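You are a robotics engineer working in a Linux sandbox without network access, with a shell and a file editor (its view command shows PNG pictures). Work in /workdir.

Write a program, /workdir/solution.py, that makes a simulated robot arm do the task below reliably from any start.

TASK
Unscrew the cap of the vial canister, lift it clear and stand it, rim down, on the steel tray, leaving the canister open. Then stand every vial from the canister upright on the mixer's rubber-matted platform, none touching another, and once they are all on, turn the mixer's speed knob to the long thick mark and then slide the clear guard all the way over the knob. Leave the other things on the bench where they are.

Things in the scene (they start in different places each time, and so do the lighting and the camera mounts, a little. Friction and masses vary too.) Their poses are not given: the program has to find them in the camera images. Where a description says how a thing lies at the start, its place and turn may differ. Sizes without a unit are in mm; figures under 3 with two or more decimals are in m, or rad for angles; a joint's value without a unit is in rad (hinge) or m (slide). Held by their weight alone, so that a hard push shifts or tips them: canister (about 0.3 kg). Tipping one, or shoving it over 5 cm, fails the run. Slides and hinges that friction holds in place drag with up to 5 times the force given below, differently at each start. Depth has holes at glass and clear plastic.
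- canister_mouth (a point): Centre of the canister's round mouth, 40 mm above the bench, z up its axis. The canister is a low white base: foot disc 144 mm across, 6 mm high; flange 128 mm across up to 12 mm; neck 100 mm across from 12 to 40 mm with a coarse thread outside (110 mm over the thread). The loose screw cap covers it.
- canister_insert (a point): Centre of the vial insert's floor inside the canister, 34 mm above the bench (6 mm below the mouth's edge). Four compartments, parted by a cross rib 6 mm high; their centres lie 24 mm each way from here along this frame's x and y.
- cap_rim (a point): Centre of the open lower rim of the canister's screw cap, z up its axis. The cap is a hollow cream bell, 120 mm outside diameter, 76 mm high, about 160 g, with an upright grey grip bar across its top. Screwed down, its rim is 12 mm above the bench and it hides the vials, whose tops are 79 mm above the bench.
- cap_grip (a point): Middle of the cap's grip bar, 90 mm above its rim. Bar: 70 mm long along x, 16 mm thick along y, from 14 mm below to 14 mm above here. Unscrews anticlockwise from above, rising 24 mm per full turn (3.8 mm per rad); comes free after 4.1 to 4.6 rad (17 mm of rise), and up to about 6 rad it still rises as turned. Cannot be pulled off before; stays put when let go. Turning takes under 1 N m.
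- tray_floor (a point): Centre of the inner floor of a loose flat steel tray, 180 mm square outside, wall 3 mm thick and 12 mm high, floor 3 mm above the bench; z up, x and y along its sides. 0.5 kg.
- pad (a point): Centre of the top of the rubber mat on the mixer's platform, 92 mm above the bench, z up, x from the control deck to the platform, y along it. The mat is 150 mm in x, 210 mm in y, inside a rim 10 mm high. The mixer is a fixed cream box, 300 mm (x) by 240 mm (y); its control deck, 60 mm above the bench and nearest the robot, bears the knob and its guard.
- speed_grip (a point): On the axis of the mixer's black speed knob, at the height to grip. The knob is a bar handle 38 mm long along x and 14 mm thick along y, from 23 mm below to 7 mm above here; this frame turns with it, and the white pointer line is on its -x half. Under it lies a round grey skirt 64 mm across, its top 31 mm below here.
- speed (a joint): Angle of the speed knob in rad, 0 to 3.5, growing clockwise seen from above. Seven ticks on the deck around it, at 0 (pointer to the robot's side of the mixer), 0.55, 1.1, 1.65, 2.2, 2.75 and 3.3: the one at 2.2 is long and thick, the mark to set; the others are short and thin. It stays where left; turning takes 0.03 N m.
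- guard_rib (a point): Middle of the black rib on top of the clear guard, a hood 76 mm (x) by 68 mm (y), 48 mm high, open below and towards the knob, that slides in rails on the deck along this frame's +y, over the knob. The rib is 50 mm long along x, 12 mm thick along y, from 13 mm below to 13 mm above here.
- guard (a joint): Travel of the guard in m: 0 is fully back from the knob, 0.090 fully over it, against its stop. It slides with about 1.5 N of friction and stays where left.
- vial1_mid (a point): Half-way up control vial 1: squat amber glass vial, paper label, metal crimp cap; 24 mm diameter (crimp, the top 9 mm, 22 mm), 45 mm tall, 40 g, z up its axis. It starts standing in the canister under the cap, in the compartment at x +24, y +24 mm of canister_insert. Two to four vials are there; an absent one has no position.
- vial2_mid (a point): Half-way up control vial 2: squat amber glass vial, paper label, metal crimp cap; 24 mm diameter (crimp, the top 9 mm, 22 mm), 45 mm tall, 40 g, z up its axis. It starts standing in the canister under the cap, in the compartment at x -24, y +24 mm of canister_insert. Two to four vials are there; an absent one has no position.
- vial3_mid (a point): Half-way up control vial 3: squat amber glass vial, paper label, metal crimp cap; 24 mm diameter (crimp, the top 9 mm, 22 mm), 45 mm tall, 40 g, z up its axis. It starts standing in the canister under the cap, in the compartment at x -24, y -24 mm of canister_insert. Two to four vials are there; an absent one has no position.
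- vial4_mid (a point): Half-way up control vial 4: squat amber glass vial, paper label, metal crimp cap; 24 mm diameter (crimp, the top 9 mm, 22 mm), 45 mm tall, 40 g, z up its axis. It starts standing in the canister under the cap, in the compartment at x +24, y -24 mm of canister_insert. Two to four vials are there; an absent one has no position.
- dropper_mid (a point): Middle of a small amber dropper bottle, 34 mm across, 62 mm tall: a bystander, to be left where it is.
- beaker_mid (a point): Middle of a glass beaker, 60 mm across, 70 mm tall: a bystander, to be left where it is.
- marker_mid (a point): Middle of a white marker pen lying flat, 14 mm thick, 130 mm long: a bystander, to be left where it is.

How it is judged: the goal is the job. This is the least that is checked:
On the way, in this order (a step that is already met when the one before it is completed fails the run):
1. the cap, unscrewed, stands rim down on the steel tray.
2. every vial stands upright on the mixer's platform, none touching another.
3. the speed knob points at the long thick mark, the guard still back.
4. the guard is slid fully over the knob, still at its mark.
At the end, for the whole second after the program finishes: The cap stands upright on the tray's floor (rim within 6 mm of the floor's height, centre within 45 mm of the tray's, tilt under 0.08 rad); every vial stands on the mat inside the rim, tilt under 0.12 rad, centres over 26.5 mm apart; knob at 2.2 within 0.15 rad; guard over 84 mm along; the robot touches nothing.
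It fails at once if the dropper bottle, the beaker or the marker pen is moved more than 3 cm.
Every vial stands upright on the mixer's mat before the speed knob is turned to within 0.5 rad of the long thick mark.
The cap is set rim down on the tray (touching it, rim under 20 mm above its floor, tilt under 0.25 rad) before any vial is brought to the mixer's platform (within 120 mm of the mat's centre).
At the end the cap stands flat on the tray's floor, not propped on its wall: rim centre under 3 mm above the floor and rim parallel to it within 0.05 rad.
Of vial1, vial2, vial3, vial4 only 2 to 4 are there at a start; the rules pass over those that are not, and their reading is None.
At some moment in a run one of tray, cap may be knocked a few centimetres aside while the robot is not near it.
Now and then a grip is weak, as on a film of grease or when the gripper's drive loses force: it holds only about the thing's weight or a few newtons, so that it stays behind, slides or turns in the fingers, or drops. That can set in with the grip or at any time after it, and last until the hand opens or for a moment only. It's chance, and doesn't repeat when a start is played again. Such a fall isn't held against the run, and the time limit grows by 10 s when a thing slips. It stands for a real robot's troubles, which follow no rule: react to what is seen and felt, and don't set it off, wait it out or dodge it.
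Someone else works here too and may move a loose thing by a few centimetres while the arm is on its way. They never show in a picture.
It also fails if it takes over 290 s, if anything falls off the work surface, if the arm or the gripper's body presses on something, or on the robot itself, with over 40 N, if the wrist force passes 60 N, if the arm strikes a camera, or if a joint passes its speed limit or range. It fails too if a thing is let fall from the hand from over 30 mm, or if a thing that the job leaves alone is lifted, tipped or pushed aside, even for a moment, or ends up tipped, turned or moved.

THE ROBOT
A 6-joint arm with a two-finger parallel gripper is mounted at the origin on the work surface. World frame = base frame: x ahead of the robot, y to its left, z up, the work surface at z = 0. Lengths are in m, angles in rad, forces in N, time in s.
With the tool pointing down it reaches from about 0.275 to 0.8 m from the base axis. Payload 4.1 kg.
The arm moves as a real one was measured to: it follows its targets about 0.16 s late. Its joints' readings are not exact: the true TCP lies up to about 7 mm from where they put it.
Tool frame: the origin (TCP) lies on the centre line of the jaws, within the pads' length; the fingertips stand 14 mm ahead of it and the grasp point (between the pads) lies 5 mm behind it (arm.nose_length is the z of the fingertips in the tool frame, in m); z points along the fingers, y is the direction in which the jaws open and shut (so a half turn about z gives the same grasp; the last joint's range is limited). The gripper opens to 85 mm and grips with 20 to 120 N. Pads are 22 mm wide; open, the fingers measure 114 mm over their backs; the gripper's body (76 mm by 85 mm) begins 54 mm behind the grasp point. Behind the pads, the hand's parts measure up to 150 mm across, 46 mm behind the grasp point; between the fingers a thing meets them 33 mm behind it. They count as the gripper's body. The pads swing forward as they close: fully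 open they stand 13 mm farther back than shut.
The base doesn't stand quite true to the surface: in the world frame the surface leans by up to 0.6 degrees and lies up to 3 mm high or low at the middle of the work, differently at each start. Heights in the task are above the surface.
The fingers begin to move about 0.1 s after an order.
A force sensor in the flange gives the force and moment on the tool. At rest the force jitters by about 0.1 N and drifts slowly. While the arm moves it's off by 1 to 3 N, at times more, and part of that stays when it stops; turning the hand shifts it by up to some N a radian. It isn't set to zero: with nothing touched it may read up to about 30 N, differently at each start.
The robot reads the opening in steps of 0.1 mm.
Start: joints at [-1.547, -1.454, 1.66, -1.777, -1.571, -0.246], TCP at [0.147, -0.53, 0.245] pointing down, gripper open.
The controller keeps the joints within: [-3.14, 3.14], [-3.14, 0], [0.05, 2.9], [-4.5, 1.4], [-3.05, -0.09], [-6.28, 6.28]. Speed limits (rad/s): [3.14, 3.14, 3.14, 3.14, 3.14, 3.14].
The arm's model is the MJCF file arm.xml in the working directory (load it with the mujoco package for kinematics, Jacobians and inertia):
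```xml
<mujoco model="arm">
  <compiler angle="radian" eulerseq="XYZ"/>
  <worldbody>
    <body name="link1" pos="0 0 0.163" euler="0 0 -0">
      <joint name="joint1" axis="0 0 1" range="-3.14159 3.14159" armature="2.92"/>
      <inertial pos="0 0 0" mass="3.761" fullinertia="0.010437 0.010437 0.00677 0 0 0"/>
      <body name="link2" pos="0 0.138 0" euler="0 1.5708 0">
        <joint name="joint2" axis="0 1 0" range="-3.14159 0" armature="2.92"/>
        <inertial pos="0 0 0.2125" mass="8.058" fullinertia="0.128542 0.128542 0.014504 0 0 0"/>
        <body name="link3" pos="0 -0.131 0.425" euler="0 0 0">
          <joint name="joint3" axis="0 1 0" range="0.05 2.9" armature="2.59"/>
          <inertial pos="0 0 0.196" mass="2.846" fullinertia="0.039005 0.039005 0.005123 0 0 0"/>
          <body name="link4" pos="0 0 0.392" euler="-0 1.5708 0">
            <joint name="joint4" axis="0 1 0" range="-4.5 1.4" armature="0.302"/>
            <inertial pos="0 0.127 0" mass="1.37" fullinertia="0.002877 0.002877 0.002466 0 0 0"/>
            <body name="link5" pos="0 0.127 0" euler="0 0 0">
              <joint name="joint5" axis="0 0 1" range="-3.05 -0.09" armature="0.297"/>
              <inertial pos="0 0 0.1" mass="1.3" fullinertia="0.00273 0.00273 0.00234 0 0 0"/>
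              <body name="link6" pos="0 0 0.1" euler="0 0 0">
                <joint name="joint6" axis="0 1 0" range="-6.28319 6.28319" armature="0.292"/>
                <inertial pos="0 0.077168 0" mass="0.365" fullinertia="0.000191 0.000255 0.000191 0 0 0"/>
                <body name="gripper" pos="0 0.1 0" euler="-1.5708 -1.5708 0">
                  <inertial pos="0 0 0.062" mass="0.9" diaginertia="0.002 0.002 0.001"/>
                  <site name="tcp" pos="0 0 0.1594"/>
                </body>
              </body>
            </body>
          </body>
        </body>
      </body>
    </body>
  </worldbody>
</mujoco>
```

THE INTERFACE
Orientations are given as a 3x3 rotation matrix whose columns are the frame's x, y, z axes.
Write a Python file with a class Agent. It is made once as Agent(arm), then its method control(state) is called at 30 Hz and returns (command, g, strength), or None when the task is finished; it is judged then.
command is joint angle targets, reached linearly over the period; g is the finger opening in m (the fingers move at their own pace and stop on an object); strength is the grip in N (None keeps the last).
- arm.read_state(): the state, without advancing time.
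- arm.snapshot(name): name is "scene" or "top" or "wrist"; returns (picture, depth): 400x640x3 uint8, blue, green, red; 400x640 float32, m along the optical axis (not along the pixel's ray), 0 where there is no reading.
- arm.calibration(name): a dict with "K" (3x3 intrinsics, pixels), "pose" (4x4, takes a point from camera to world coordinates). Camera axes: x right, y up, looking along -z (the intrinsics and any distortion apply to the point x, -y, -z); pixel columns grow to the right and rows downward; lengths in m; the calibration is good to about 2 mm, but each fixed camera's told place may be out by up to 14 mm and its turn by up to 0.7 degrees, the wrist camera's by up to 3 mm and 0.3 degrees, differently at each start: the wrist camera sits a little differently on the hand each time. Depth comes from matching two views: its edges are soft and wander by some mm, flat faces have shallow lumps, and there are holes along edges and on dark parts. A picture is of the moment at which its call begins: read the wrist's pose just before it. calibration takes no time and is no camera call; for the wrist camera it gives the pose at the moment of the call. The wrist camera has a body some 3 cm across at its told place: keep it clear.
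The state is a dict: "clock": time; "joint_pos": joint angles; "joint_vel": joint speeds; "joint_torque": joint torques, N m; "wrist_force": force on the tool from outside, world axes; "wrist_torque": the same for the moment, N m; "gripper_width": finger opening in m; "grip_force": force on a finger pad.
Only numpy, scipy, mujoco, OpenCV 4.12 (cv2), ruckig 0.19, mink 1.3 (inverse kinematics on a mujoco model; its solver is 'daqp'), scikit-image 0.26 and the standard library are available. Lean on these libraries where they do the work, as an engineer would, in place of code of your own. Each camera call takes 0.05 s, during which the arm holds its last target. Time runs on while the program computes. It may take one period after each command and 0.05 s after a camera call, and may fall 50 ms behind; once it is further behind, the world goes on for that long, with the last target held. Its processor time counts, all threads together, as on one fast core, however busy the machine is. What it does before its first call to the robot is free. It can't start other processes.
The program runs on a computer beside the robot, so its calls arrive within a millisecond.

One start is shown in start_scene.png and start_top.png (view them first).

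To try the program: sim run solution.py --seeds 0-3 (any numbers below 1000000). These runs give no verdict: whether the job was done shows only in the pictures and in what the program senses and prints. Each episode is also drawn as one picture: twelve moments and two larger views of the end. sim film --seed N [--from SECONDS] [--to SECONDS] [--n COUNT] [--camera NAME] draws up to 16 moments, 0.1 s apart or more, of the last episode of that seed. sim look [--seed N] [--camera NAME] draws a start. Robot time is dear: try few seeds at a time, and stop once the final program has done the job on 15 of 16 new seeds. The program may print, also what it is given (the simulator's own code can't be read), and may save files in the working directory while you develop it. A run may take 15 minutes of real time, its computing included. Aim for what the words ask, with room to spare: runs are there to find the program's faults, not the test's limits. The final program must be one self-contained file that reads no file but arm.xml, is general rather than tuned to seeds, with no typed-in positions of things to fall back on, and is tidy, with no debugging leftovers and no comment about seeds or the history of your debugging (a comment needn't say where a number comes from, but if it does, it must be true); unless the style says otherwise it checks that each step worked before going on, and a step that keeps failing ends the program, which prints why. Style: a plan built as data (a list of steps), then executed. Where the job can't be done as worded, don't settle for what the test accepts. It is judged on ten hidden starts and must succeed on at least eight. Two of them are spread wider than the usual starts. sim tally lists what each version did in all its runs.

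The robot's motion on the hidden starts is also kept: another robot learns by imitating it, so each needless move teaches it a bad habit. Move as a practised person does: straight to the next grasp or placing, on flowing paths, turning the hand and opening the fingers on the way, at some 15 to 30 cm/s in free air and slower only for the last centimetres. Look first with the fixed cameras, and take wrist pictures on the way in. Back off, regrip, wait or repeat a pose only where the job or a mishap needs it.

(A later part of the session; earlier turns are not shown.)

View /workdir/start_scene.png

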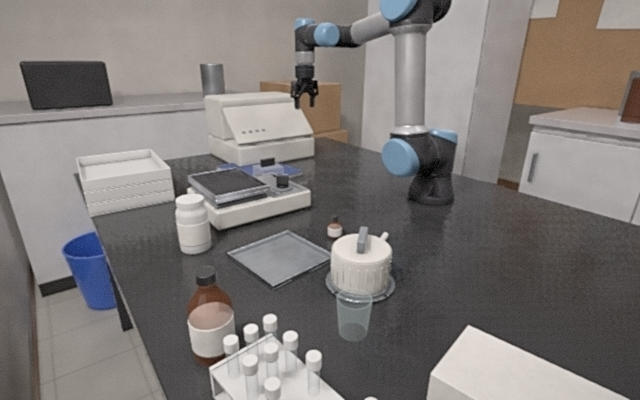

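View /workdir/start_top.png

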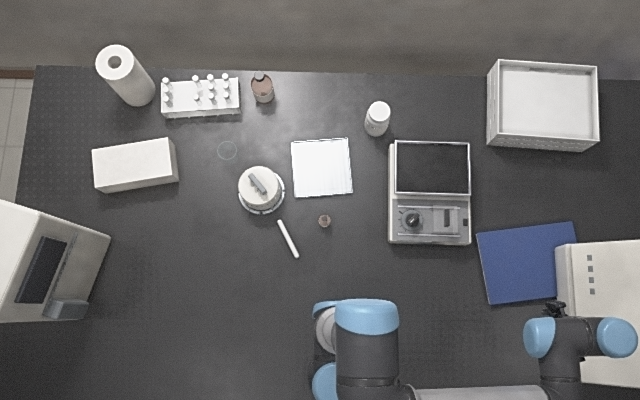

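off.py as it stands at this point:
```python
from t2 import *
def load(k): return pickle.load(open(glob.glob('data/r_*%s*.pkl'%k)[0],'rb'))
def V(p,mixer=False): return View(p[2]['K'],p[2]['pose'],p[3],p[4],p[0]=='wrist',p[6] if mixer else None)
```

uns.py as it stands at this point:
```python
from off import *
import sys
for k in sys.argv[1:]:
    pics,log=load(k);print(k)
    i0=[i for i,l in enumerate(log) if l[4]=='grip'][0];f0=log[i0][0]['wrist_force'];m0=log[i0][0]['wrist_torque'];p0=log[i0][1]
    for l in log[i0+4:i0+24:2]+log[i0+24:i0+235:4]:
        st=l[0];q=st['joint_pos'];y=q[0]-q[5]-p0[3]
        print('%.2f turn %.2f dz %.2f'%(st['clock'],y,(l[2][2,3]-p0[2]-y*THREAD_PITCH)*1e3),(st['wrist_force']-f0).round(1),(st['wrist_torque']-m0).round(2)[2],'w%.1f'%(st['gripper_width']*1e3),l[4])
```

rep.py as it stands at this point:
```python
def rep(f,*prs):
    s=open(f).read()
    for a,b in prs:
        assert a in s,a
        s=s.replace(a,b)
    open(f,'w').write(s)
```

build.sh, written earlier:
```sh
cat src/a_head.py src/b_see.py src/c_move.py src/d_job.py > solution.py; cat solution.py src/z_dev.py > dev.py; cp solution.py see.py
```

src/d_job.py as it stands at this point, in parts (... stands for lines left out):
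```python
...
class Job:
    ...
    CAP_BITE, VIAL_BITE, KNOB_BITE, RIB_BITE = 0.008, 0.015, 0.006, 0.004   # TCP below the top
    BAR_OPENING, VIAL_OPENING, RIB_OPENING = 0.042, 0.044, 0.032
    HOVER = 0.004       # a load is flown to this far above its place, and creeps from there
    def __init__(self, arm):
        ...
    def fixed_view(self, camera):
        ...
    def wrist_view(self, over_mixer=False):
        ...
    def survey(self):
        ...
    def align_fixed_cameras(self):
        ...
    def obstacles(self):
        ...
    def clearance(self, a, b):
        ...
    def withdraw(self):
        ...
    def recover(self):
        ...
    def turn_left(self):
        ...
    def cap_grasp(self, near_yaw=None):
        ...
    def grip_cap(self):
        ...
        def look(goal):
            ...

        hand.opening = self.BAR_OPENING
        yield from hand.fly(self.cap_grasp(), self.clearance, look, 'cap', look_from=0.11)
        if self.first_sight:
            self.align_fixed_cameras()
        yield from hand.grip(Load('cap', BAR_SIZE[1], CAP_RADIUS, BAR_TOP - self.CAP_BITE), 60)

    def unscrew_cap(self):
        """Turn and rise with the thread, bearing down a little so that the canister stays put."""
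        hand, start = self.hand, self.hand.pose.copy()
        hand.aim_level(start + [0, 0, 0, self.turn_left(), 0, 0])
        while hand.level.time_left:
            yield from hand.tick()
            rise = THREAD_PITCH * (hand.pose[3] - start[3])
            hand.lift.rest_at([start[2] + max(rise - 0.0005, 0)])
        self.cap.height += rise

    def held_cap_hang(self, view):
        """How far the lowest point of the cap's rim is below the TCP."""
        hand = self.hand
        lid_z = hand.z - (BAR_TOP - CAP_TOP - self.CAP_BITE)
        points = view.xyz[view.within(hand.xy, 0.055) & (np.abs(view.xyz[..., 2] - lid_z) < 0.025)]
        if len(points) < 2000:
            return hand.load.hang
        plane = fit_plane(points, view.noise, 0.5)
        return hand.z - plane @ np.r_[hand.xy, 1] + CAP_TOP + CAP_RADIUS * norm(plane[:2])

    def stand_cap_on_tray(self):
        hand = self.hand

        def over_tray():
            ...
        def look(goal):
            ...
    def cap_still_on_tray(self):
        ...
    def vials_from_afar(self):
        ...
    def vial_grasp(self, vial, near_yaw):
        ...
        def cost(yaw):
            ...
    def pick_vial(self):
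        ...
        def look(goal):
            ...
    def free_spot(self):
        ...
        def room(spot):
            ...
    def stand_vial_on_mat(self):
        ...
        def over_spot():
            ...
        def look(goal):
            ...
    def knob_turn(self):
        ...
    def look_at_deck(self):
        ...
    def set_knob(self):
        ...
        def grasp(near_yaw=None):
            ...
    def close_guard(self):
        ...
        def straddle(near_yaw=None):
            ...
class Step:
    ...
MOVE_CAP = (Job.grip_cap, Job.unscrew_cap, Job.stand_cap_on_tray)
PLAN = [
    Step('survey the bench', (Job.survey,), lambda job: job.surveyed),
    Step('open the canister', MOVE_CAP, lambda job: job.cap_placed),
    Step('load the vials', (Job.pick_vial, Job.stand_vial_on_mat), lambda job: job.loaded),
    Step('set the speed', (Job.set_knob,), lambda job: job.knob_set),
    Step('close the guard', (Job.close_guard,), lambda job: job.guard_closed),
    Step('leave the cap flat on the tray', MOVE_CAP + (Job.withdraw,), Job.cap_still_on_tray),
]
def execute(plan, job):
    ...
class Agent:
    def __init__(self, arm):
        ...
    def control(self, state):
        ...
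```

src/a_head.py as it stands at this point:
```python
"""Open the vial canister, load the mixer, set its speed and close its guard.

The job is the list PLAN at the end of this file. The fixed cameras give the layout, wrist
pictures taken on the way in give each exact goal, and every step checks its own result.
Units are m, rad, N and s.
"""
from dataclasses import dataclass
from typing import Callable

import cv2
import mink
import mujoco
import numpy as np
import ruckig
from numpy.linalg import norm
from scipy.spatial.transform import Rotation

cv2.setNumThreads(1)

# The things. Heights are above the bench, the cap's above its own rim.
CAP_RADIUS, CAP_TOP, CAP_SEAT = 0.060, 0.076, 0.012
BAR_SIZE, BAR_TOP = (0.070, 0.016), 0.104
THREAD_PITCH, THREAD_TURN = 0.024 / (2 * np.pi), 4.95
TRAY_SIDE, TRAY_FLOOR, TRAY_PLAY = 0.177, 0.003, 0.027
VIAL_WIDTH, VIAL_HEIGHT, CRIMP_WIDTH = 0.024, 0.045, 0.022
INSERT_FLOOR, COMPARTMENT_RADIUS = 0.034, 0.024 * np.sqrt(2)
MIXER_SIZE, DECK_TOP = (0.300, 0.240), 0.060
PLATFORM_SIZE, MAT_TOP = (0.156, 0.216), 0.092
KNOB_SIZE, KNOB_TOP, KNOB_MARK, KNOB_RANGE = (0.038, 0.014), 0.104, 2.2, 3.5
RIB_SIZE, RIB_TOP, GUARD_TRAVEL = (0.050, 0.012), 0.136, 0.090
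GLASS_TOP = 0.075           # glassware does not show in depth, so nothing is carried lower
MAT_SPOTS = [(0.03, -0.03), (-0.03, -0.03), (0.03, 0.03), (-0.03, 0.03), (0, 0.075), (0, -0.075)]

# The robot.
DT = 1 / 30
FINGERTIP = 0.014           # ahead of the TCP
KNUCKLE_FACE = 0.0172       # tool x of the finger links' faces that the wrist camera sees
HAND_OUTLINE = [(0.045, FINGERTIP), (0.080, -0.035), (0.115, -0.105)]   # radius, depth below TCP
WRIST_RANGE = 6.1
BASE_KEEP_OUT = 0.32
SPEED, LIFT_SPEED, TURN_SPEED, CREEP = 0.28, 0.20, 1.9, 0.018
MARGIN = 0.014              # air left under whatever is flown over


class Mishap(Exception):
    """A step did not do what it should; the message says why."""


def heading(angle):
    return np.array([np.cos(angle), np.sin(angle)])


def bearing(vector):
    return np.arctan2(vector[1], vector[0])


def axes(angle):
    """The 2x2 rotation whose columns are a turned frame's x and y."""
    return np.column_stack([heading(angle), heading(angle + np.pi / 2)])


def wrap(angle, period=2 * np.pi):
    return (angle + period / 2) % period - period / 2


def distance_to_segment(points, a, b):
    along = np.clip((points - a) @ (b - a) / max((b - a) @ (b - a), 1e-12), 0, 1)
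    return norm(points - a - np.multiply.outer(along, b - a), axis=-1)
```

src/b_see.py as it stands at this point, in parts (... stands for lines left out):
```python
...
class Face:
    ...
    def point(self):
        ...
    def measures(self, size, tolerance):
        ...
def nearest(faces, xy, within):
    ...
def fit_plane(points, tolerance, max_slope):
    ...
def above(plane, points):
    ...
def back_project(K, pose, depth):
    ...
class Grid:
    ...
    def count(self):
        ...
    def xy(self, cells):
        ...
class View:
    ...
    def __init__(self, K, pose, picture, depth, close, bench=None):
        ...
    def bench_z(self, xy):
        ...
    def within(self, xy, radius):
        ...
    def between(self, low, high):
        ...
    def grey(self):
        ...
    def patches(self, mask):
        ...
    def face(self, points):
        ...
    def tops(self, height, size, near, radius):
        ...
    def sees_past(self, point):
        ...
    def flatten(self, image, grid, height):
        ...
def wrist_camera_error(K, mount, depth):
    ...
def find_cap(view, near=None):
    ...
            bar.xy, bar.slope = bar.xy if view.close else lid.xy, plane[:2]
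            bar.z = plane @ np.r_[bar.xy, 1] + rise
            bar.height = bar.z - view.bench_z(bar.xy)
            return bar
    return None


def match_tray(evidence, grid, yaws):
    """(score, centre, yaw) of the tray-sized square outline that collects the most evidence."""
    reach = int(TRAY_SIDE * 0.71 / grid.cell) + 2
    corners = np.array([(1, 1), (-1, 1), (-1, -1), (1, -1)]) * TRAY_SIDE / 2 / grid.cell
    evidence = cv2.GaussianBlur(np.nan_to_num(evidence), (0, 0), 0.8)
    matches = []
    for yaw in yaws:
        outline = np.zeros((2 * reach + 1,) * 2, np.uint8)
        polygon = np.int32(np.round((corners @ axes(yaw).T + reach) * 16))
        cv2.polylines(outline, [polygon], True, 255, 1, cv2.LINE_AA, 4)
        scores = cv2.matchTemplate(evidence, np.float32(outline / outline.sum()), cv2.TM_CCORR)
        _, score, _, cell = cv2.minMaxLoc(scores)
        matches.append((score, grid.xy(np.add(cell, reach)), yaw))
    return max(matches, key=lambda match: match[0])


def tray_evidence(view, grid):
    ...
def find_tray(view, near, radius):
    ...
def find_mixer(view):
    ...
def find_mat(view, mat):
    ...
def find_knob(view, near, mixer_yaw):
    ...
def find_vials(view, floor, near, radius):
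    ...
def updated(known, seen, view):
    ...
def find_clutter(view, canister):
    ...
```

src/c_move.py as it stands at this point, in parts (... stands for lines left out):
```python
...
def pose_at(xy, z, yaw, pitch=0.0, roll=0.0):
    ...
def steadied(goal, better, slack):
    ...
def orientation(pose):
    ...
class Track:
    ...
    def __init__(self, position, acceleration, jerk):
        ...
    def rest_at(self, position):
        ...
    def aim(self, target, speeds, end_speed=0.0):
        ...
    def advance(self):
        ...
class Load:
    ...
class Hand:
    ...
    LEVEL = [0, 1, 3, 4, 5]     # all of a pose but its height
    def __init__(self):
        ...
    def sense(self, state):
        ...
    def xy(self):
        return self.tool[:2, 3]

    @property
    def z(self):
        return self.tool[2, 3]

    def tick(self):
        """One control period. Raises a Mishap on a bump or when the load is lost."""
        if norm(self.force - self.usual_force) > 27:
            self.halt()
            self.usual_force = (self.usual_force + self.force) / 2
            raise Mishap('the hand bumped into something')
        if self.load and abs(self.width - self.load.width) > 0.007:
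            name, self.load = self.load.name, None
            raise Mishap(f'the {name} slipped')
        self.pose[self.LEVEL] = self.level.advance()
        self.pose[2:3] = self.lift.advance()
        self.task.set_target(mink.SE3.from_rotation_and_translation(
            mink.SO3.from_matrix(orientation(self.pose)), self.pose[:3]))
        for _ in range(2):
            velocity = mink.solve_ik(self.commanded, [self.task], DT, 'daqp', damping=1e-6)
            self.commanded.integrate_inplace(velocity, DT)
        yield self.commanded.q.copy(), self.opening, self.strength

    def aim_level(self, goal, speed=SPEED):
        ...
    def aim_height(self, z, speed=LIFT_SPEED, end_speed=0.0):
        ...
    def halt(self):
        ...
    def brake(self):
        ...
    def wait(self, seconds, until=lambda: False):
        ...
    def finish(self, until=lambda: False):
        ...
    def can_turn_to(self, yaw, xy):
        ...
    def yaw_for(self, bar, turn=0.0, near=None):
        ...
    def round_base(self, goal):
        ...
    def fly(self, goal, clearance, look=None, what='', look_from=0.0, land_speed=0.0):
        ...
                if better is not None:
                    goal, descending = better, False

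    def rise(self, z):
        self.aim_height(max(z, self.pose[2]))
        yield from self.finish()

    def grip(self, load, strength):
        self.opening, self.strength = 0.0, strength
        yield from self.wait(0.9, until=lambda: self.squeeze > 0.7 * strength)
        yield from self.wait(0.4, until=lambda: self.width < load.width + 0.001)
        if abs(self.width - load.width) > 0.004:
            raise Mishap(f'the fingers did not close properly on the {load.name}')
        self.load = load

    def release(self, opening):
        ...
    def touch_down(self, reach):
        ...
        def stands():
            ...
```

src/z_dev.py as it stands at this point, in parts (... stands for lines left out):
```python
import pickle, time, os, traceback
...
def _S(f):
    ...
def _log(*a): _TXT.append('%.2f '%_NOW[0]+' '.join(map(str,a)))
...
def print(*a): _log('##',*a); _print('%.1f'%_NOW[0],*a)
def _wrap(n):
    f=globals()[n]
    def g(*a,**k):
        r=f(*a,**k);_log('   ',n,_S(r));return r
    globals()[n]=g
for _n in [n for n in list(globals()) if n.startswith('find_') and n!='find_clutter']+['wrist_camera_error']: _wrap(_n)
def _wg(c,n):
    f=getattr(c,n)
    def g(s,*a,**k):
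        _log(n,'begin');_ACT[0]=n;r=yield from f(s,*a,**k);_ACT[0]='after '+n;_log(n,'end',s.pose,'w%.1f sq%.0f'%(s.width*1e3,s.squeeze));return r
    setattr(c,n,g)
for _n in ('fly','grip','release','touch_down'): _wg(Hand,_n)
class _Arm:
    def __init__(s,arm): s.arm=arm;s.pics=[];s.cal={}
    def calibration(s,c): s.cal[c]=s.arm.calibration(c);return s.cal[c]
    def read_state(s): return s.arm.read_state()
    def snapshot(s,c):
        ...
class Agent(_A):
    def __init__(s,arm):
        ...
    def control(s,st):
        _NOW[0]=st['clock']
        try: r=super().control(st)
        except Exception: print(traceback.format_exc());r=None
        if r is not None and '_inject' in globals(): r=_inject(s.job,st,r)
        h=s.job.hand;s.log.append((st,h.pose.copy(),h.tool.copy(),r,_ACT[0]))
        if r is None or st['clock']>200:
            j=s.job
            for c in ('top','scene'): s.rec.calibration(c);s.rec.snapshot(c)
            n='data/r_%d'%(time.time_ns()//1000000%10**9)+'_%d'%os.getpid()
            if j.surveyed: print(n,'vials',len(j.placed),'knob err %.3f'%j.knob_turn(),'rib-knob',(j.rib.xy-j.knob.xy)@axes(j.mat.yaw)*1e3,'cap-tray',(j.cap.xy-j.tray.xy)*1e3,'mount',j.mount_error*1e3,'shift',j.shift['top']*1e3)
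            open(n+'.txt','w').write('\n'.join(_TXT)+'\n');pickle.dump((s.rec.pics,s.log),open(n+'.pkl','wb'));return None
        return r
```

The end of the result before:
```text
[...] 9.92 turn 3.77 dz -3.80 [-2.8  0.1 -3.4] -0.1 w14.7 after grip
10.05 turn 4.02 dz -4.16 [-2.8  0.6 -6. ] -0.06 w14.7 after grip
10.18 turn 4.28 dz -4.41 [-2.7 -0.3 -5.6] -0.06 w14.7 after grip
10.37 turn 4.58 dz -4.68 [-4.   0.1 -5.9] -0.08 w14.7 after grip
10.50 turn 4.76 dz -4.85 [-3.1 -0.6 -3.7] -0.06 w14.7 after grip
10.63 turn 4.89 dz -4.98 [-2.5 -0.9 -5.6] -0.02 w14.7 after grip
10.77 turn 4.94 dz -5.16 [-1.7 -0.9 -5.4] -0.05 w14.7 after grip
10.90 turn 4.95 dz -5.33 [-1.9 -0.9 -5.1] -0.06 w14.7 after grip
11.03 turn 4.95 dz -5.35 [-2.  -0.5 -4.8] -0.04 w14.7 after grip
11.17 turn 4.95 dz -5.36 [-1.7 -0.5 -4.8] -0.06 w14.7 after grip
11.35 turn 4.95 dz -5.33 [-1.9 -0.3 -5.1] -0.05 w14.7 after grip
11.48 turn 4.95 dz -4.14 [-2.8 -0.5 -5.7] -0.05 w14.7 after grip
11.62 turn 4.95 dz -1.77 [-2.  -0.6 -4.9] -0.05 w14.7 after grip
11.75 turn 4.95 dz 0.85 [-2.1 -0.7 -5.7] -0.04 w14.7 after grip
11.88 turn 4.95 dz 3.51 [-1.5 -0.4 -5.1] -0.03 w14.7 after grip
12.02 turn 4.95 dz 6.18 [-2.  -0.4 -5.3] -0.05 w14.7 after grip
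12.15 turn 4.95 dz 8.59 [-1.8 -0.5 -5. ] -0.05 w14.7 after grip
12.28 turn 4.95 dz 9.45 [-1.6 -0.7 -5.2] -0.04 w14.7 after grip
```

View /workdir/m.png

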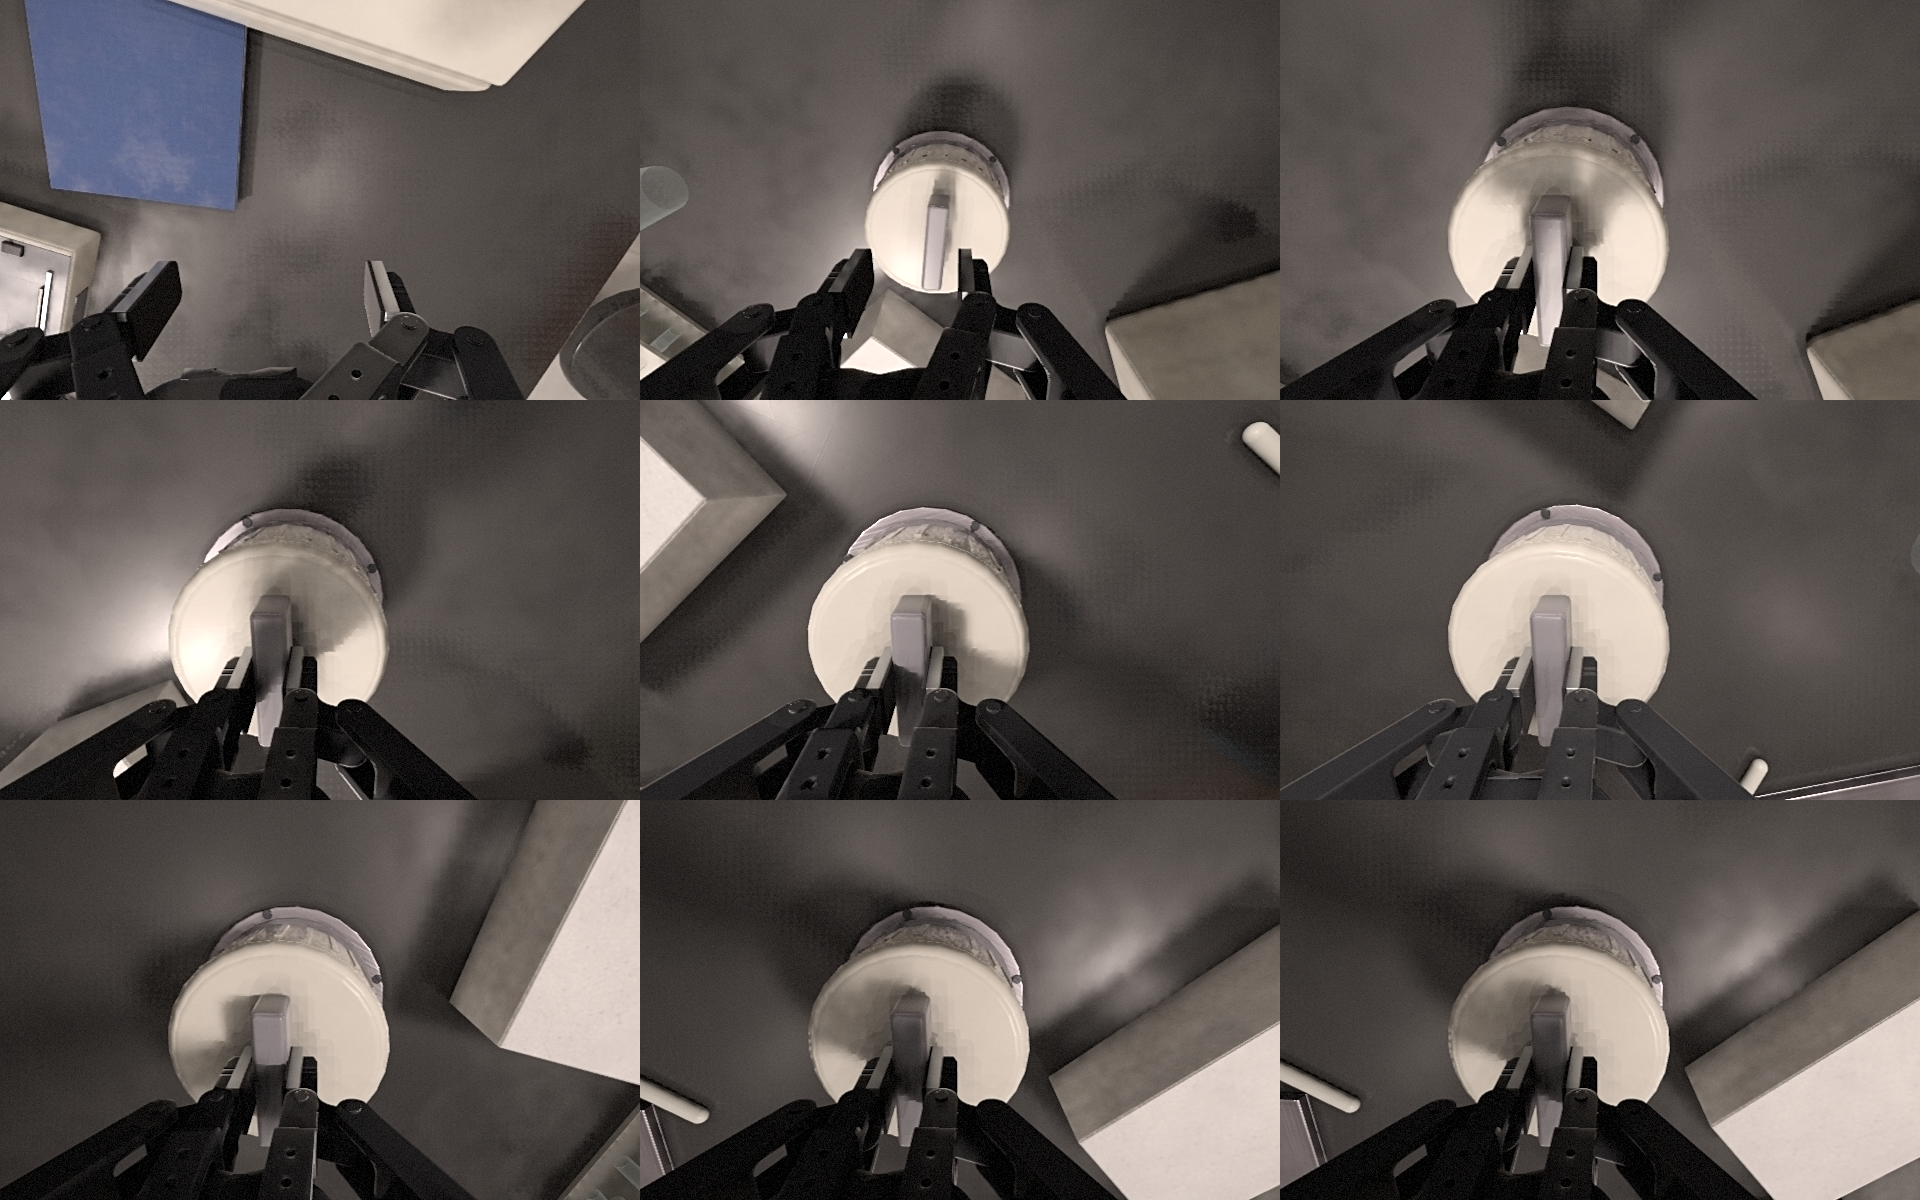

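```bash
cd /workdir; cat > foot.py <<'E'
from off import *
import sys
def an(v,tool):
    c=tool[:2,3];yaw=bearing(tool[:2,0])
    ring=v.within(c,.071)&~v.within(c,.066)&(v.height<.06)&((v.xyz[...,:2]-c)@heading(yaw)>.03)
    h=np.median(v.height[ring]);lid=np.median(v.height[v.within(c,.05)&~v.within(c,.04)&((v.xyz[...,:2]-c)@heading(yaw)>.02)])
    g=Grid(c,.08,.0005,yaw);I=np.nan_to_num(v.flatten(v.grey(),g,h))
    P=cv2.warpPolar(I,(160,628),(160,160),160,cv2.WARP_POLAR_LINEAR);P=np.roll(P,314,0)[214:414,110:155].T
    print('yaw %.2f tcp %.1f foot %.1f lid %.1f lid-foot rise %.1f tcp-lid %.1f'%(yaw,tool[2,3]*1e3,h*1e3,lid*1e3,(lid-h)*1e3-82,(tool[2,3]-v.bench_z(c)-lid)*1e3))
    return cv2.resize(np.uint8(P/P.max()*255),None,fx=5,fy=2)
if __name__=='__main__':
  R=[]
  for k in sys.argv[1:]:
    pics,log=load(k)
    R+=[an(V(p),p[5]) for p in pics if p[0]=='wrist' and p[5][2,3]<.15]
  pics,log=pickle.load(open('data/ex1.pkl','rb'))
  R+=[an(View(p[3]['K'],p[3]['pose'],p[4],p[5],True),fk(p[2]['joint_pos'])) for p in pics if p[1]=='wrist' and p[0] in('held','turn','up')]
  cv2.imwrite('m.png',np.vstack(R))
E
python foot.py 14993
```

View /workdir/m.png

```text
yaw -2.31 tcp 110.1 foot 6.1 lid 88.0 lid-foot rise -0.1 tcp-lid 20.4
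yaw -1.77 tcp 110.8 foot 5.7 lid 88.5 lid-foot rise 0.8 tcp-lid 20.5
yaw -0.50 tcp 114.7 foot 5.9 lid 91.9 lid-foot rise 4.0 tcp-lid 21.0
yaw 0.76 tcp 118.4 foot 6.2 lid 95.5 lid-foot rise 7.3 tcp-lid 21.0
yaw 2.03 tcp 121.8 foot 7.9 lid 99.3 lid-foot rise 9.4 tcp-lid 20.6
yaw 2.64 tcp 123.2 foot 9.8 lid 101.0 lid-foot rise 9.2 tcp-lid 20.3
yaw 2.64 tcp 138.2 foot 24.5 lid 115.9 lid-foot rise 9.4 tcp-lid 20.3
yaw -2.85 tcp 113.9 foot 5.9 lid 88.2 lid-foot rise 0.2 tcp-lid 19.8
yaw -1.74 tcp 118.2 foot 5.9 lid 92.5 lid-foot rise 4.6 tcp-lid 19.8
yaw -0.23 tcp 123.7 foot 6.0 lid 97.9 lid-foot rise 9.9 tcp-lid 19.9
yaw 1.27 tcp 129.1 foot 5.9 lid 103.3 lid-foot rise 15.4 tcp-lid 19.9
yaw 2.05 tcp 207.3 foot 5.7 lid 181.4 lid-foot rise 93.7 tcp-lid 20.0
```

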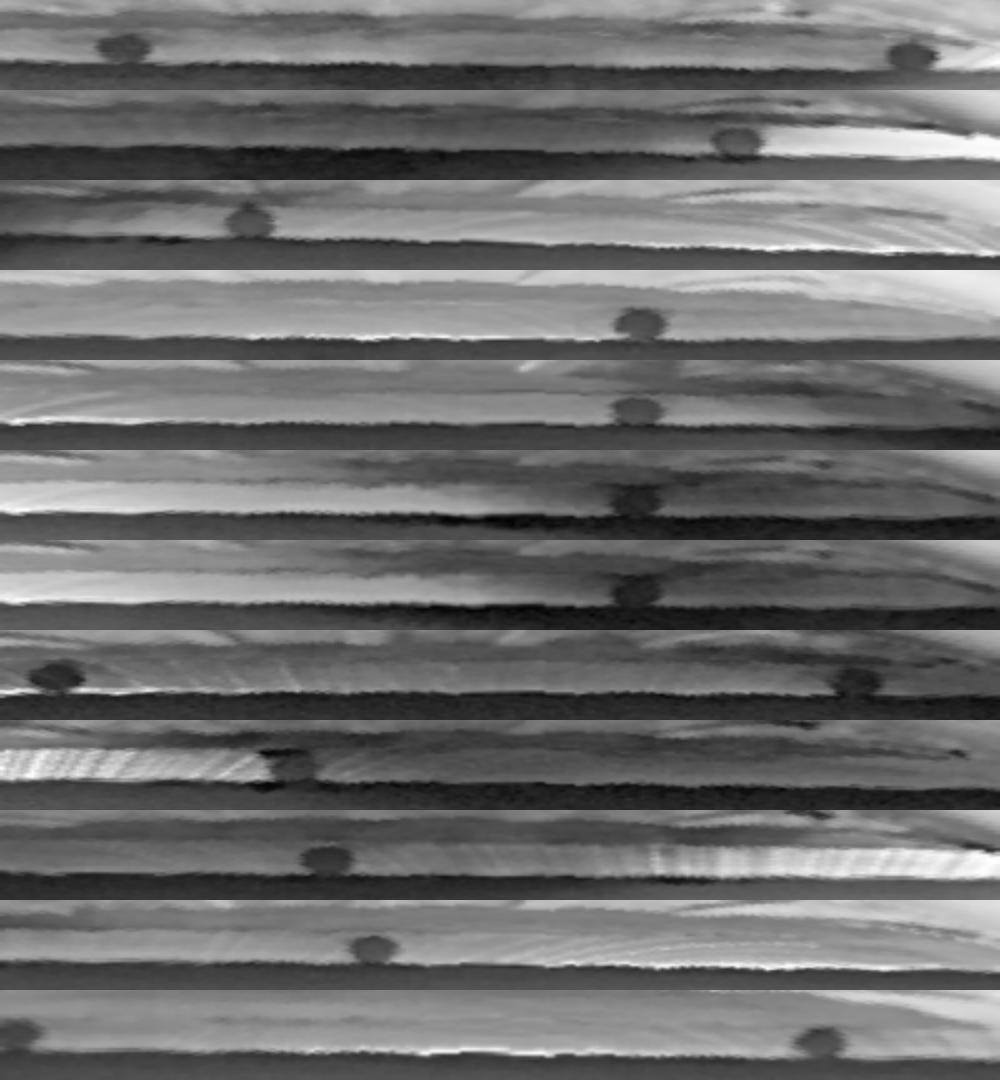

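```bash
cd /workdir; cat dev.py > ex2.py; cat >> ex2.py <<'E'
def unscrew(self):
    hand, start = self.hand, self.hand.pose.copy()
    free=hand.usual_force[2];rise=0.
    self.wrist_view()
    hand.aim_level(start + [0, 0, 0, 5.3, 0, 0]);k=0
    while hand.level.time_left:
        y=hand.pose[3]
        yield from hand.tick();k+=1
        rise += THREAD_PITCH * (hand.pose[3] - y)*np.clip(.4+.6*(hand.force[2]-free)/12,0,2)
        hand.lift.rest_at([start[2] + rise])
        if k%20==0: self.wrist_view()
    yield from hand.wait(.5); self.wrist_view()
    hand.aim_height(hand.pose[2]+.015,.01);yield from hand.finish();yield from hand.wait(.3); self.wrist_view()
    self.cap_placed=True
PLAN[1:]=[Step('x',(Job.grip_cap,unscrew),lambda j:j.cap_placed,1)]
E
sim run ex2.py --seeds 3; k=$(ls -t data/r_*.pkl | head -1 | sed 's/.*r_//;s/.pkl//'); python uns.py $k; python foot.py $k
```

View /workdir/m.png

```text
seed 3: ran (12.67 s, 0.39 s of it while the program computed)
  peaks (forces smoothed over 0.04 s; joint_speed as a share of its limit): {'wrist_N': 5.98, 'joint_speed': 0.6}; upsets: ['tray was moved 25 mm at 2.4 s']
  printed:
    11.2 Done.
    11.2 data/r_218952656_16175 vials 0 knob err -1.500 rib-knob [  0. -90.] cap-tray [-16.5175 428.2688] mount [ 1.2958 -1.1523  0.    ] shift [4.3376 6.6153]
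seed 3 drawn, picture: /workdir/pics/film_10_3.png
1 run
218952656_16175
5.05 turn 0.00 dz 1.19 [ 0.8 -0.2  0.9] 0.0 w38.5 grip
5.12 turn 0.00 dz 0.47 [ 1.2 -0.3  1.8] 0.01 w28.7 grip
5.18 turn 0.00 dz 0.19 [0.8 0.  1.2] 0.01 w18.7 grip
5.30 turn 0.00 dz 0.35 [-0.8  0.4  5.1] -0.02 w14.7 after grip
5.37 turn 0.00 dz 0.35 [-0.7  0.4  5.6] -0.01 w14.7 after grip
5.43 turn 0.00 dz 0.33 [-0.1  0.2  5.2] -0.08 w14.7 after grip
5.50 turn 0.01 dz 0.30 [-0.  -0.2  4.5] -0.07 w14.7 after grip
5.57 turn 0.04 dz 0.20 [0.4 0.1 5.1] -0.07 w14.7 after grip
5.63 turn 0.09 dz 0.05 [ 0.2 -0.9  4. ] -0.04 w14.7 after grip
5.70 turn 0.16 dz -0.19 [-0.3  0.5  4.2] -0.04 w14.7 after grip
5.77 turn 0.25 dz -0.44 [-0.4 -0.6  3.6] -0.06 w14.7 after grip
5.90 turn 0.48 dz -0.92 [-1.   1.2  1.8] -0.06 w14.7 after grip
6.08 turn 0.78 dz -1.60 [0.3 0.9 0.7] -0.07 w14.7 after grip
6.22 turn 0.99 dz -2.09 [-1.5  0.8  1.8] -0.07 w14.7 after grip
6.35 turn 1.24 dz -2.66 [-0.7  2.7  0.5] -0.06 w14.7 after grip
6.48 turn 1.49 dz -3.25 [-0.6  1.3  2. ] -0.08 w14.7 after grip
6.62 turn 1.74 dz -3.84 [-0.1  2.1  2.7] -0.08 w14.7 after grip
6.80 turn 2.05 dz -4.51 [-1.5  1.3  1.3] -0.11 w14.7 after grip
6.93 turn 2.26 dz -5.00 [-1.2  1.2  2. ] -0.13 w14.7 after grip
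7.07 turn 2.51 dz -5.58 [-1.4  0.6  2.8] -0.11 w14.7 after grip
7.20 turn 2.76 dz -6.17 [-1.4  0.7  1.6] -0.12 w14.7 after grip
7.33 turn 3.01 dz -6.79 [-3.3 -0.   2.3] -0.13 w14.7 after grip
7.52 turn 3.31 dz -7.51 [-1.2  0.6  0.2] -0.15 w14.7 after grip
7.65 turn 3.53 dz -8.03 [-1.9 -0.3  2. ] -0.15 w14.7 after grip
7.78 turn 3.77 dz -8.63 [-2.7 -1.   1.3] -0.13 w14.7 after grip
7.92 turn 4.02 dz -9.25 [-2.3 -0.7  1.8] -0.13 w14.7 after grip
8.05 turn 4.28 dz -9.86 [-1.3 -1.3  1.4] -0.13 w14.7 after grip
8.23 turn 4.58 dz -10.55 [-1.8 -0.3  1.3] -0.13 w14.7 after grip
8.37 turn 4.79 dz -11.07 [-1.5 -1.4  1.9] -0.13 w14.7 after grip
8.50 turn 5.02 dz -11.61 [-1.1 -1.6  1.3] -0.05 w14.7 after grip
8.63 turn 5.19 dz -11.93 [-1.  -0.5  1.3] -0.12 w14.7 after grip
8.77 turn 5.27 dz -12.05 [-1.1 -0.5  2. ] -0.11 w14.7 after grip
8.90 turn 5.29 dz -12.07 [-1.  -0.8  1.9] -0.1 w14.7 after grip
9.03 turn 5.30 dz -12.07 [-0.9 -0.5  1.8] -0.11 w14.7 after grip
9.17 turn 5.30 dz -12.07 [-0.9 -0.7  2.1] -0.11 w14.7 after grip
9.35 turn 5.30 dz -12.07 [-1.3 -0.6  2.2] -0.1 w14.7 after grip
9.48 turn 5.30 dz -11.75 [-0.8 -0.6  0.1] -0.05 w14.7 after grip
9.62 turn 5.30 dz -10.73 [-0.6 -0.9 -1. ] -0.05 w14.7 after grip
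9.75 turn 5.30 dz -9.68 [ 0.1 -0.7 -3.6] -0.04 w14.7 after grip
9.88 turn 5.30 dz -8.51 [-0.2 -0.9 -3.9] -0.04 w14.7 after grip
10.02 turn 5.30 dz -7.19 [-0.2 -0.1 -4.1] -0.06 w14.7 after grip
10.15 turn 5.30 dz -5.86 [-0.3 -0.7 -4.3] -0.03 w14.7 after grip
10.28 turn 5.30 dz -4.52 [-0.6 -1.4 -4. ] -0.03 w14.7 after grip
10.42 turn 5.30 dz -3.19 [-1.3 -1.1 -4.8] -0.02 w14.7 after grip
10.55 turn 5.30 dz -1.86 [-0.9 -0.6 -4.5] -0.03 w14.7 after grip
10.68 turn 5.30 dz -0.52 [-0.7 -0.8 -5.1] -0.04 w14.7 after grip
10.82 turn 5.30 dz 0.81 [-0.3 -0.8 -4.4] -0.02 w14.7 after grip
10.95 turn 5.30 dz 1.90 [-0.7 -0.4 -4.5] -0.04 w14.7 after grip
11.08 turn 5.30 dz 2.20 [-0.1 -0.5 -4.6] -0.05 w14.7 after grip
yaw -2.31 tcp 109.9 foot 6.0 lid 88.0 lid-foot rise 0.0 tcp-lid 20.3
yaw -1.77 tcp 110.7 foot 5.5 lid 88.4 lid-foot rise 0.8 tcp-lid 20.6
yaw -0.51 tcp 112.6 foot 5.7 lid 89.8 lid-foot rise 2.1 tcp-lid 21.0
yaw 0.76 tcp 114.5 foot 6.1 lid 91.7 lid-foot rise 3.6 tcp-lid 21.0
yaw 2.03 tcp 116.3 foot 6.1 lid 93.9 lid-foot rise 5.9 tcp-lid 20.5
yaw 2.99 tcp 117.9 foot 6.0 lid 95.8 lid-foot rise 7.8 tcp-lid 20.3
yaw 2.99 tcp 132.2 foot 18.5 lid 110.0 lid-foot rise 9.5 tcp-lid 20.2
yaw -2.85 tcp 113.9 foot 5.9 lid 88.2 lid-foot rise 0.2 tcp-lid 19.8
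yaw -1.74 tcp 118.2 foot 5.9 lid 92.5 lid-foot rise 4.6 tcp-lid 19.8
yaw -0.23 tcp 123.7 foot 6.0 lid 97.9 lid-foot rise 9.9 tcp-lid 19.9
yaw 1.27 tcp 129.1 foot 5.9 lid 103.3 lid-foot rise 15.4 tcp-lid 19.9
yaw 2.05 tcp 207.3 foot 5.7 lid 181.4 lid-foot rise 93.7 tcp-lid 20.0
```

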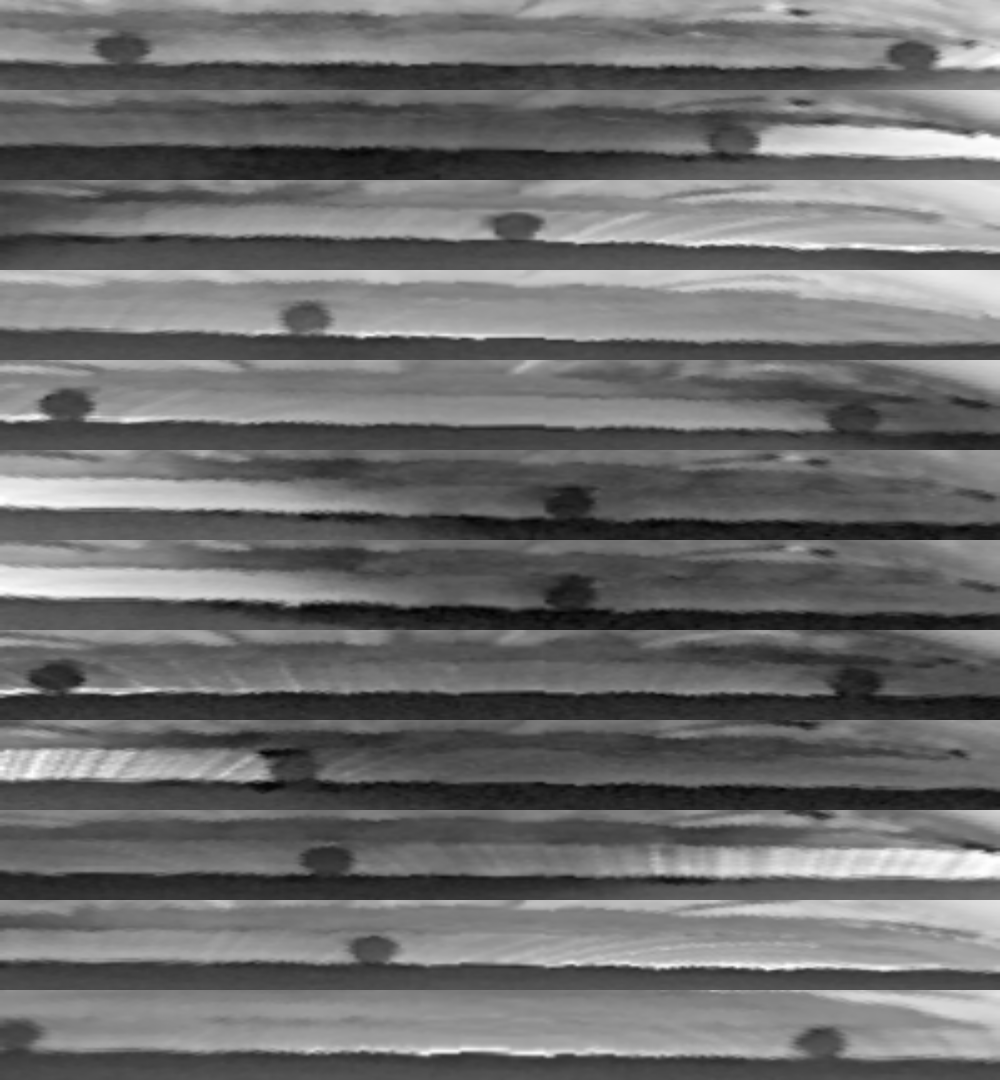

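```bash
cd /workdir; python - <<'E'
from rep import rep
s=open('src/d_job.py').read()
a=s.index('    def unscrew_cap');b=s.index('    def held_cap_hang')
s=s[:a]+'''    def unscrew_cap(self):
        """Carry the cap up the middle of the thread's play: a loaded flank would drag the canister."""
        hand, turn = self.hand, self.turn_left()
        if turn < 0.1:
            return
        on_flank = self.cap.height > CAP_SEAT + BAR_TOP + 0.001
        yield from hand.screw(turn, THREAD_PITCH, GRIP_PRELOAD + on_flank * THREAD_PLAY)
        foot, lid = foot_and_lid_heights(self.wrist_view(), hand.xy, hand.pose[3])
        self.cap.height = lid - CAP_TOP + BAR_TOP
        if foot > FOOT_TOP + 0.0013:
            hand.aim_height(hand.pose[2] - (foot - FOOT_TOP), 0.04)
            yield from hand.finish()
        elif lid > CAP_SEAT + CAP_TOP + THREAD_RISE:
            return
        yield from hand.release(self.BAR_OPENING)
        raise Mishap('the cap has not come free')

'''+s[b:]
open('src/d_job.py','w').write(s)
rep('src/a_head.py',("THREAD_PITCH, THREAD_TURN = 0.024 / (2 * np.pi), 4.95","THREAD_PITCH, THREAD_RISE, THREAD_TURN = 0.024 / (2 * np.pi), 0.017, 5.05\nTHREAD_PLAY, FOOT_TOP = 0.0009, 0.006"),
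("WRIST_RANGE","GRIP_PRELOAD = 0.0004       # closing pads press a thing down by this much\nWRIST_RANGE"),("(0.156, 0.216)","(0.170, 0.230)"))
rep('src/b_see.py',("def match_tray",'''def foot_and_lid_heights(view, xy, yaw):
    """Heights of the canister's foot and of the gripped cap's top, on the camera's side."""
    in_front = view.within(xy + 0.06 * heading(yaw), 0.045)
    foot = in_front & view.within(xy, 0.071) & ~view.within(xy, 0.066) & view.between(0, 0.06)
    lid = in_front & view.within(xy, 0.052) & ~view.within(xy, 0.042)
    if min(foot.sum(), lid.sum()) < 20:
        raise Mishap('the canister is not to be seen under the hand')
    return float(np.median(view.height[foot])), float(np.median(view.height[lid]))


def match_tray'''))
rep('src/c_move.py',("    def tick(self):","    def tick(self, height=None):"),
("        self.pose[2:3] = self.lift.advance()\n","        if height:\n            self.lift.rest_at([height(self.pose)])\n        self.pose[2:3] = self.lift.advance()\n"),
('''        """One control period. Raises a Mishap on a bump or when the load is lost."""''','''        """One control period. Raises a Mishap on a bump or when the load is lost.

        height(pose), if given, ties the height to the rest of the pose.
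        """'''),
("    def grip(self",'''    def screw(self, turn, pitch, lead):
        """Turn anticlockwise along a helix that starts `lead` above the hand."""
        start = self.pose.copy()
        self.aim_level(start + [0, 0, 0, turn, 0, 0])
        while self.level.time_left:
            yield from self.tick(lambda pose: start[2] + lead + pitch * (pose[3] - start[3]))

    def grip(self'''))
rep('src/z_dev.py',("""        if r is None or st['clock']>200:
            j=s.job""","""        if len(s.log)==1: s.n='data/r_%d'%(time.time_ns()//1000000%10**9)+'_%d'%os.getpid();s.k=0;_print(s.n)
        n=s.n
        if r is not None and sum('##' in t for t in _TXT)>s.k:
            s.k+=1;open(n+'.txt','w').write('\\n'.join(_TXT)+'\\n');pickle.dump((s.rec.pics,s.log),open(n+'.pkl','wb'))
        if r is None or st['clock']>200:
            j=s.job"""),("            n='data/r_%d'%(time.time_ns()//1000000%10**9)+'_%d'%os.getpid()\n            if","            if"),("print(n,'vials'","print('vials'"),("['wrist_camera_error']","['wrist_camera_error','foot_and_lid_heights']"))
E
sh build.sh; time sim run dev.py --seeds 3,6,7,8,9,10,11,12; grep foot_and data/*.txt
```

```text
seed 3: stopped at 57.63 s: the program stopped with an error, or used up its computing time (57.63 s, 0.96 s of it while the program computed)
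  peaks (forces smoothed over 0.04 s; joint_speed as a share of its limit): {'wrist_N': 21.32, 'joint_speed': 0.6}; upsets: ['tray was moved 25 mm at 2.8 s', 'cap knocked at 35.6 s']
  printed:
    Traceback (most recent call last):
      File "/workdir/dev.py", line 1096, in control
        open(n+'.txt','w').write('\n'.join(_TXT)+'\n');pickle.dump((s.rec.pics,s.log),open(n+'.pkl','wb'));return None
                                                       ~~~~~~~~~~~^^^^^^^^^^^^^^^^^^^^^^^^^^^^^^^^^^^^^^^^
    OSError: [Errno 27] File too large
    data/r_219039861_17286
    9.8 Trying again to open the canister: the cap has not come free.
    57.5 Done.
    57.5 vials 3 knob err 0.005 rib-knob [-0.8897  0.6199] cap-tray [ 2.9142 -2.9958] mount [ 1.2548 -1.2129  0.    ] shift [4.5675 7.1647]
seed 6: ran (44.21 s, 1.11 s of it while the program computed)
  peaks (forces smoothed over 0.04 s; joint_speed as a share of its limit): {'wrist_N': 15.57, 'joint_speed': 0.6}; upsets: ['tray knocked at 21.1 s']
  printed:
    data/r_219042875_17292
    20.9 Trying again to load the vials: the vial slipped.
    42.6 Done.
    42.6 vials 3 knob err -0.009 rib-knob [-0.5021  0.5379] cap-tray [-3.7331 -9.3347] mount [ 1.2127 -0.0962  0.    ] shift [ 3.8754 -0.1022]
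seed 7: ran (36.05 s, 1.38 s of it while the program computed)
  peaks (forces smoothed over 0.04 s; joint_speed as a share of its limit): {'wrist_N': 17.83, 'joint_speed': 0.6}; upsets: ['tray knocked at 32.2 s']
  printed:
    data/r_219043632_17291
    34.4 Done.
    34.4 vials 2 knob err -0.027 rib-knob [-0.9841  0.3709] cap-tray [6.5363 6.1768] mount [ 0.79  -2.334  0.   ] shift [-1.3971 -1.2512]
seed 8: stopped at 48.03 s: the program stopped with an error, or used up its computing time (48.03 s, 1.38 s of it while the program computed)
  peaks (forces smoothed over 0.04 s; joint_speed as a share of its limit): {'wrist_N': 24.13, 'joint_speed': 0.6}; upsets: ['tray was moved 16 mm at 10.6 s', 'cap knocked at 16.6 s']
  printed:
    Traceback (most recent call last):
      File "/workdir/dev.py", line 1096, in control
        open(n+'.txt','w').write('\n'.join(_TXT)+'\n');pickle.dump((s.rec.pics,s.log),open(n+'.pkl','wb'));return None
                                                       ~~~~~~~~~~~^^^^^^^^^^^^^^^^^^^^^^^^^^^^^^^^^^^^^^^^
    OSError: [Errno 27] File too large
    0.0 Trying again to survey the bench: the cap is not to be seen.
    data/r_219042176_17294
    47.9 Done.
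    47.9 vials 3 knob err -0.026 rib-knob [-0.5038  0.0932] cap-tray [-0.0619 -0.0333] mount [ 0.1498 -2.3762  0.    ] shift [4.745  1.7016]
seed 9: ran (50.28 s, 0.33 s of it while the program computed)
  peaks (forces smoothed over 0.04 s; joint_speed as a share of its limit): {'wrist_N': 22.77, 'joint_speed': 0.6}; upsets: ['tray was moved 22 mm at 16.9 s', 'cap knocked at 41.8 s']
  printed:
    data/r_219149167_22281
    8.8 Trying again to open the canister: the cap has not come free.
    48.8 Done.
    48.8 vials 3 knob err 0.040 rib-knob [-0.5306  0.3065] cap-tray [-25.7971  10.125 ] mount [ 0.8045 -0.2297  0.    ] shift [-12.5932  -7.5496]
seed 10: ran (32.07 s, 0.12 s of it while the program computed)
  peaks (forces smoothed over 0.04 s; joint_speed as a share of its limit): {'wrist_N': 20.55, 'joint_speed': 0.6}; upsets: ['tray knocked at 17.3 s']
  printed:
    data/r_219175270_24983
    30.5 Done.
    30.5 vials 2 knob err -0.003 rib-knob [-0.0653 -0.0554] cap-tray [-0.3864 -4.4454] mount [-1.1444 -3.5474  0.    ] shift [  3.8422 -11.0287]
seed 11: stopped at 50.86 s: the program stopped with an error, or used up its computing time (50.86 s, 0.07 s of it while the program computed)
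  peaks (forces smoothed over 0.04 s; joint_speed as a share of its limit): {'wrist_N': 20.04, 'joint_speed': 0.6}; upsets: ['cap knocked at 24.8 s']
  printed:
    Traceback (most recent call last):
      File "/workdir/dev.py", line 1096, in control
        open(n+'.txt','w').write('\n'.join(_TXT)+'\n');pickle.dump((s.rec.pics,s.log),open(n+'.pkl','wb'));return None
                                                       ~~~~~~~~~~~^^^^^^^^^^^^^^^^^^^^^^^^^^^^^^^^^^^^^^^^
    OSError: [Errno 27] File too large
    data/r_219178767_25050
    50.8 Done.
    50.8 vials 4 knob err -0.013 rib-knob [-0.8831  0.2096] cap-tray [-0.0645 -0.035 ] mount [-1.7037 -0.7362  0.    ] shift [ 19.3672 -10.4863]
seed 12: stopped at 55.60 s: the program stopped with an error, or used up its computing time (55.6 s, 0.28 s of it while the program computed)
  peaks (forces smoothed over 0.04 s; joint_speed as a share of its limit): {'wrist_N': 16.93, 'joint_speed': 0.6}; upsets: ['tray knocked at 16.9 s']
  printed:
    Exception ignored in: <_io.BufferedWriter name='data/r_219186719_25446.pkl'>
    Traceback (most recent call last):
      File "/workdir/dev.py", line 1096, in control
        open(n+'.txt','w').write('\n'.join(_TXT)+'\n');pickle.dump((s.rec.pics,s.log),open(n+'.pkl','wb'));return None
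    OSError: [Errno 27] File too large
    Traceback (most recent call last):
      File "/workdir/dev.py", line 1096, in control
        open(n+'.txt','w').write('\n'.join(_TXT)+'\n');pickle.dump((s.rec.pics,s.log),open(n+'.pkl','wb'));return None
                                                       ~~~~~~~~~~~^^^^^^^^^^^^^^^^^^^^^^^^^^^^^^^^^^^^^^^^
    OSError: [Errno 27] File too large
    data/r_219186719_25446
    9.1 Trying again to open the canister: the cap has not come free.
    55.4 Done.
    55.4 vials 4 knob err 0.023 rib-knob [-0.8997  0.972 ] cap-tray [-15.9458  -2.9231] mount [ 1.8378 -1.7829  0.    ] shift [ -5.8368 -14.2798]
seed 3 drawn, picture: /workdir/pics/film_18_3.png
seed 6 drawn, picture: /workdir/pics/film_18_6.png
seed 7 drawn, picture: /workdir/pics/film_18_7.png
seed 8 drawn, picture: /workdir/pics/film_18_8.png
seed 9 drawn, picture: /workdir/pics/film_18_9.png
seed 10 drawn, picture: /workdir/pics/film_18_10.png
seed 11 drawn, picture: /workdir/pics/film_18_11.png
seed 12 drawn, picture: /workdir/pics/film_18_12.png
8 run
data/r_219039861_17286.txt:9.12     foot_and_lid_heights [0.014325367286801338; 0.10641138255596161]
data/r_219039861_17286.txt:13.89     foot_and_lid_heights [0.005411742255091667; 0.10801808536052704]
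data/r_219042176_17294.txt:9.25     foot_and_lid_heights [0.005068988539278507; 0.10725175589323044]
data/r_219042875_17292.txt:8.41     foot_and_lid_heights [0.005737839266657829; 0.1061694473028183]
data/r_219043632_17291.txt:8.74     foot_and_lid_heights [0.005823186598718166; 0.10718251764774323]
data/r_219149167_22281.txt:8.03     foot_and_lid_heights [0.018649030476808548; 0.1069953441619873]
data/r_219149167_22281.txt:15.20     foot_and_lid_heights [0.006279824301600456; 0.10844020545482635]
data/r_219175270_24983.txt:7.42     foot_and_lid_heights [0.0060171885415911674; 0.10647395998239517]
data/r_219178767_25050.txt:7.47     foot_and_lid_heights [0.005728321149945259; 0.10760432481765747]
data/r_219186719_25446.txt:8.59     foot_and_lid_heights [0.008893512189388275; 0.10749110579490662]
data/r_219186719_25446.txt:12.26     foot_and_lid_heights [0.005932824220508337; 0.10833850502967834]

real	5m5.705s
user	0m0.038s
sys	0m0.008s
```

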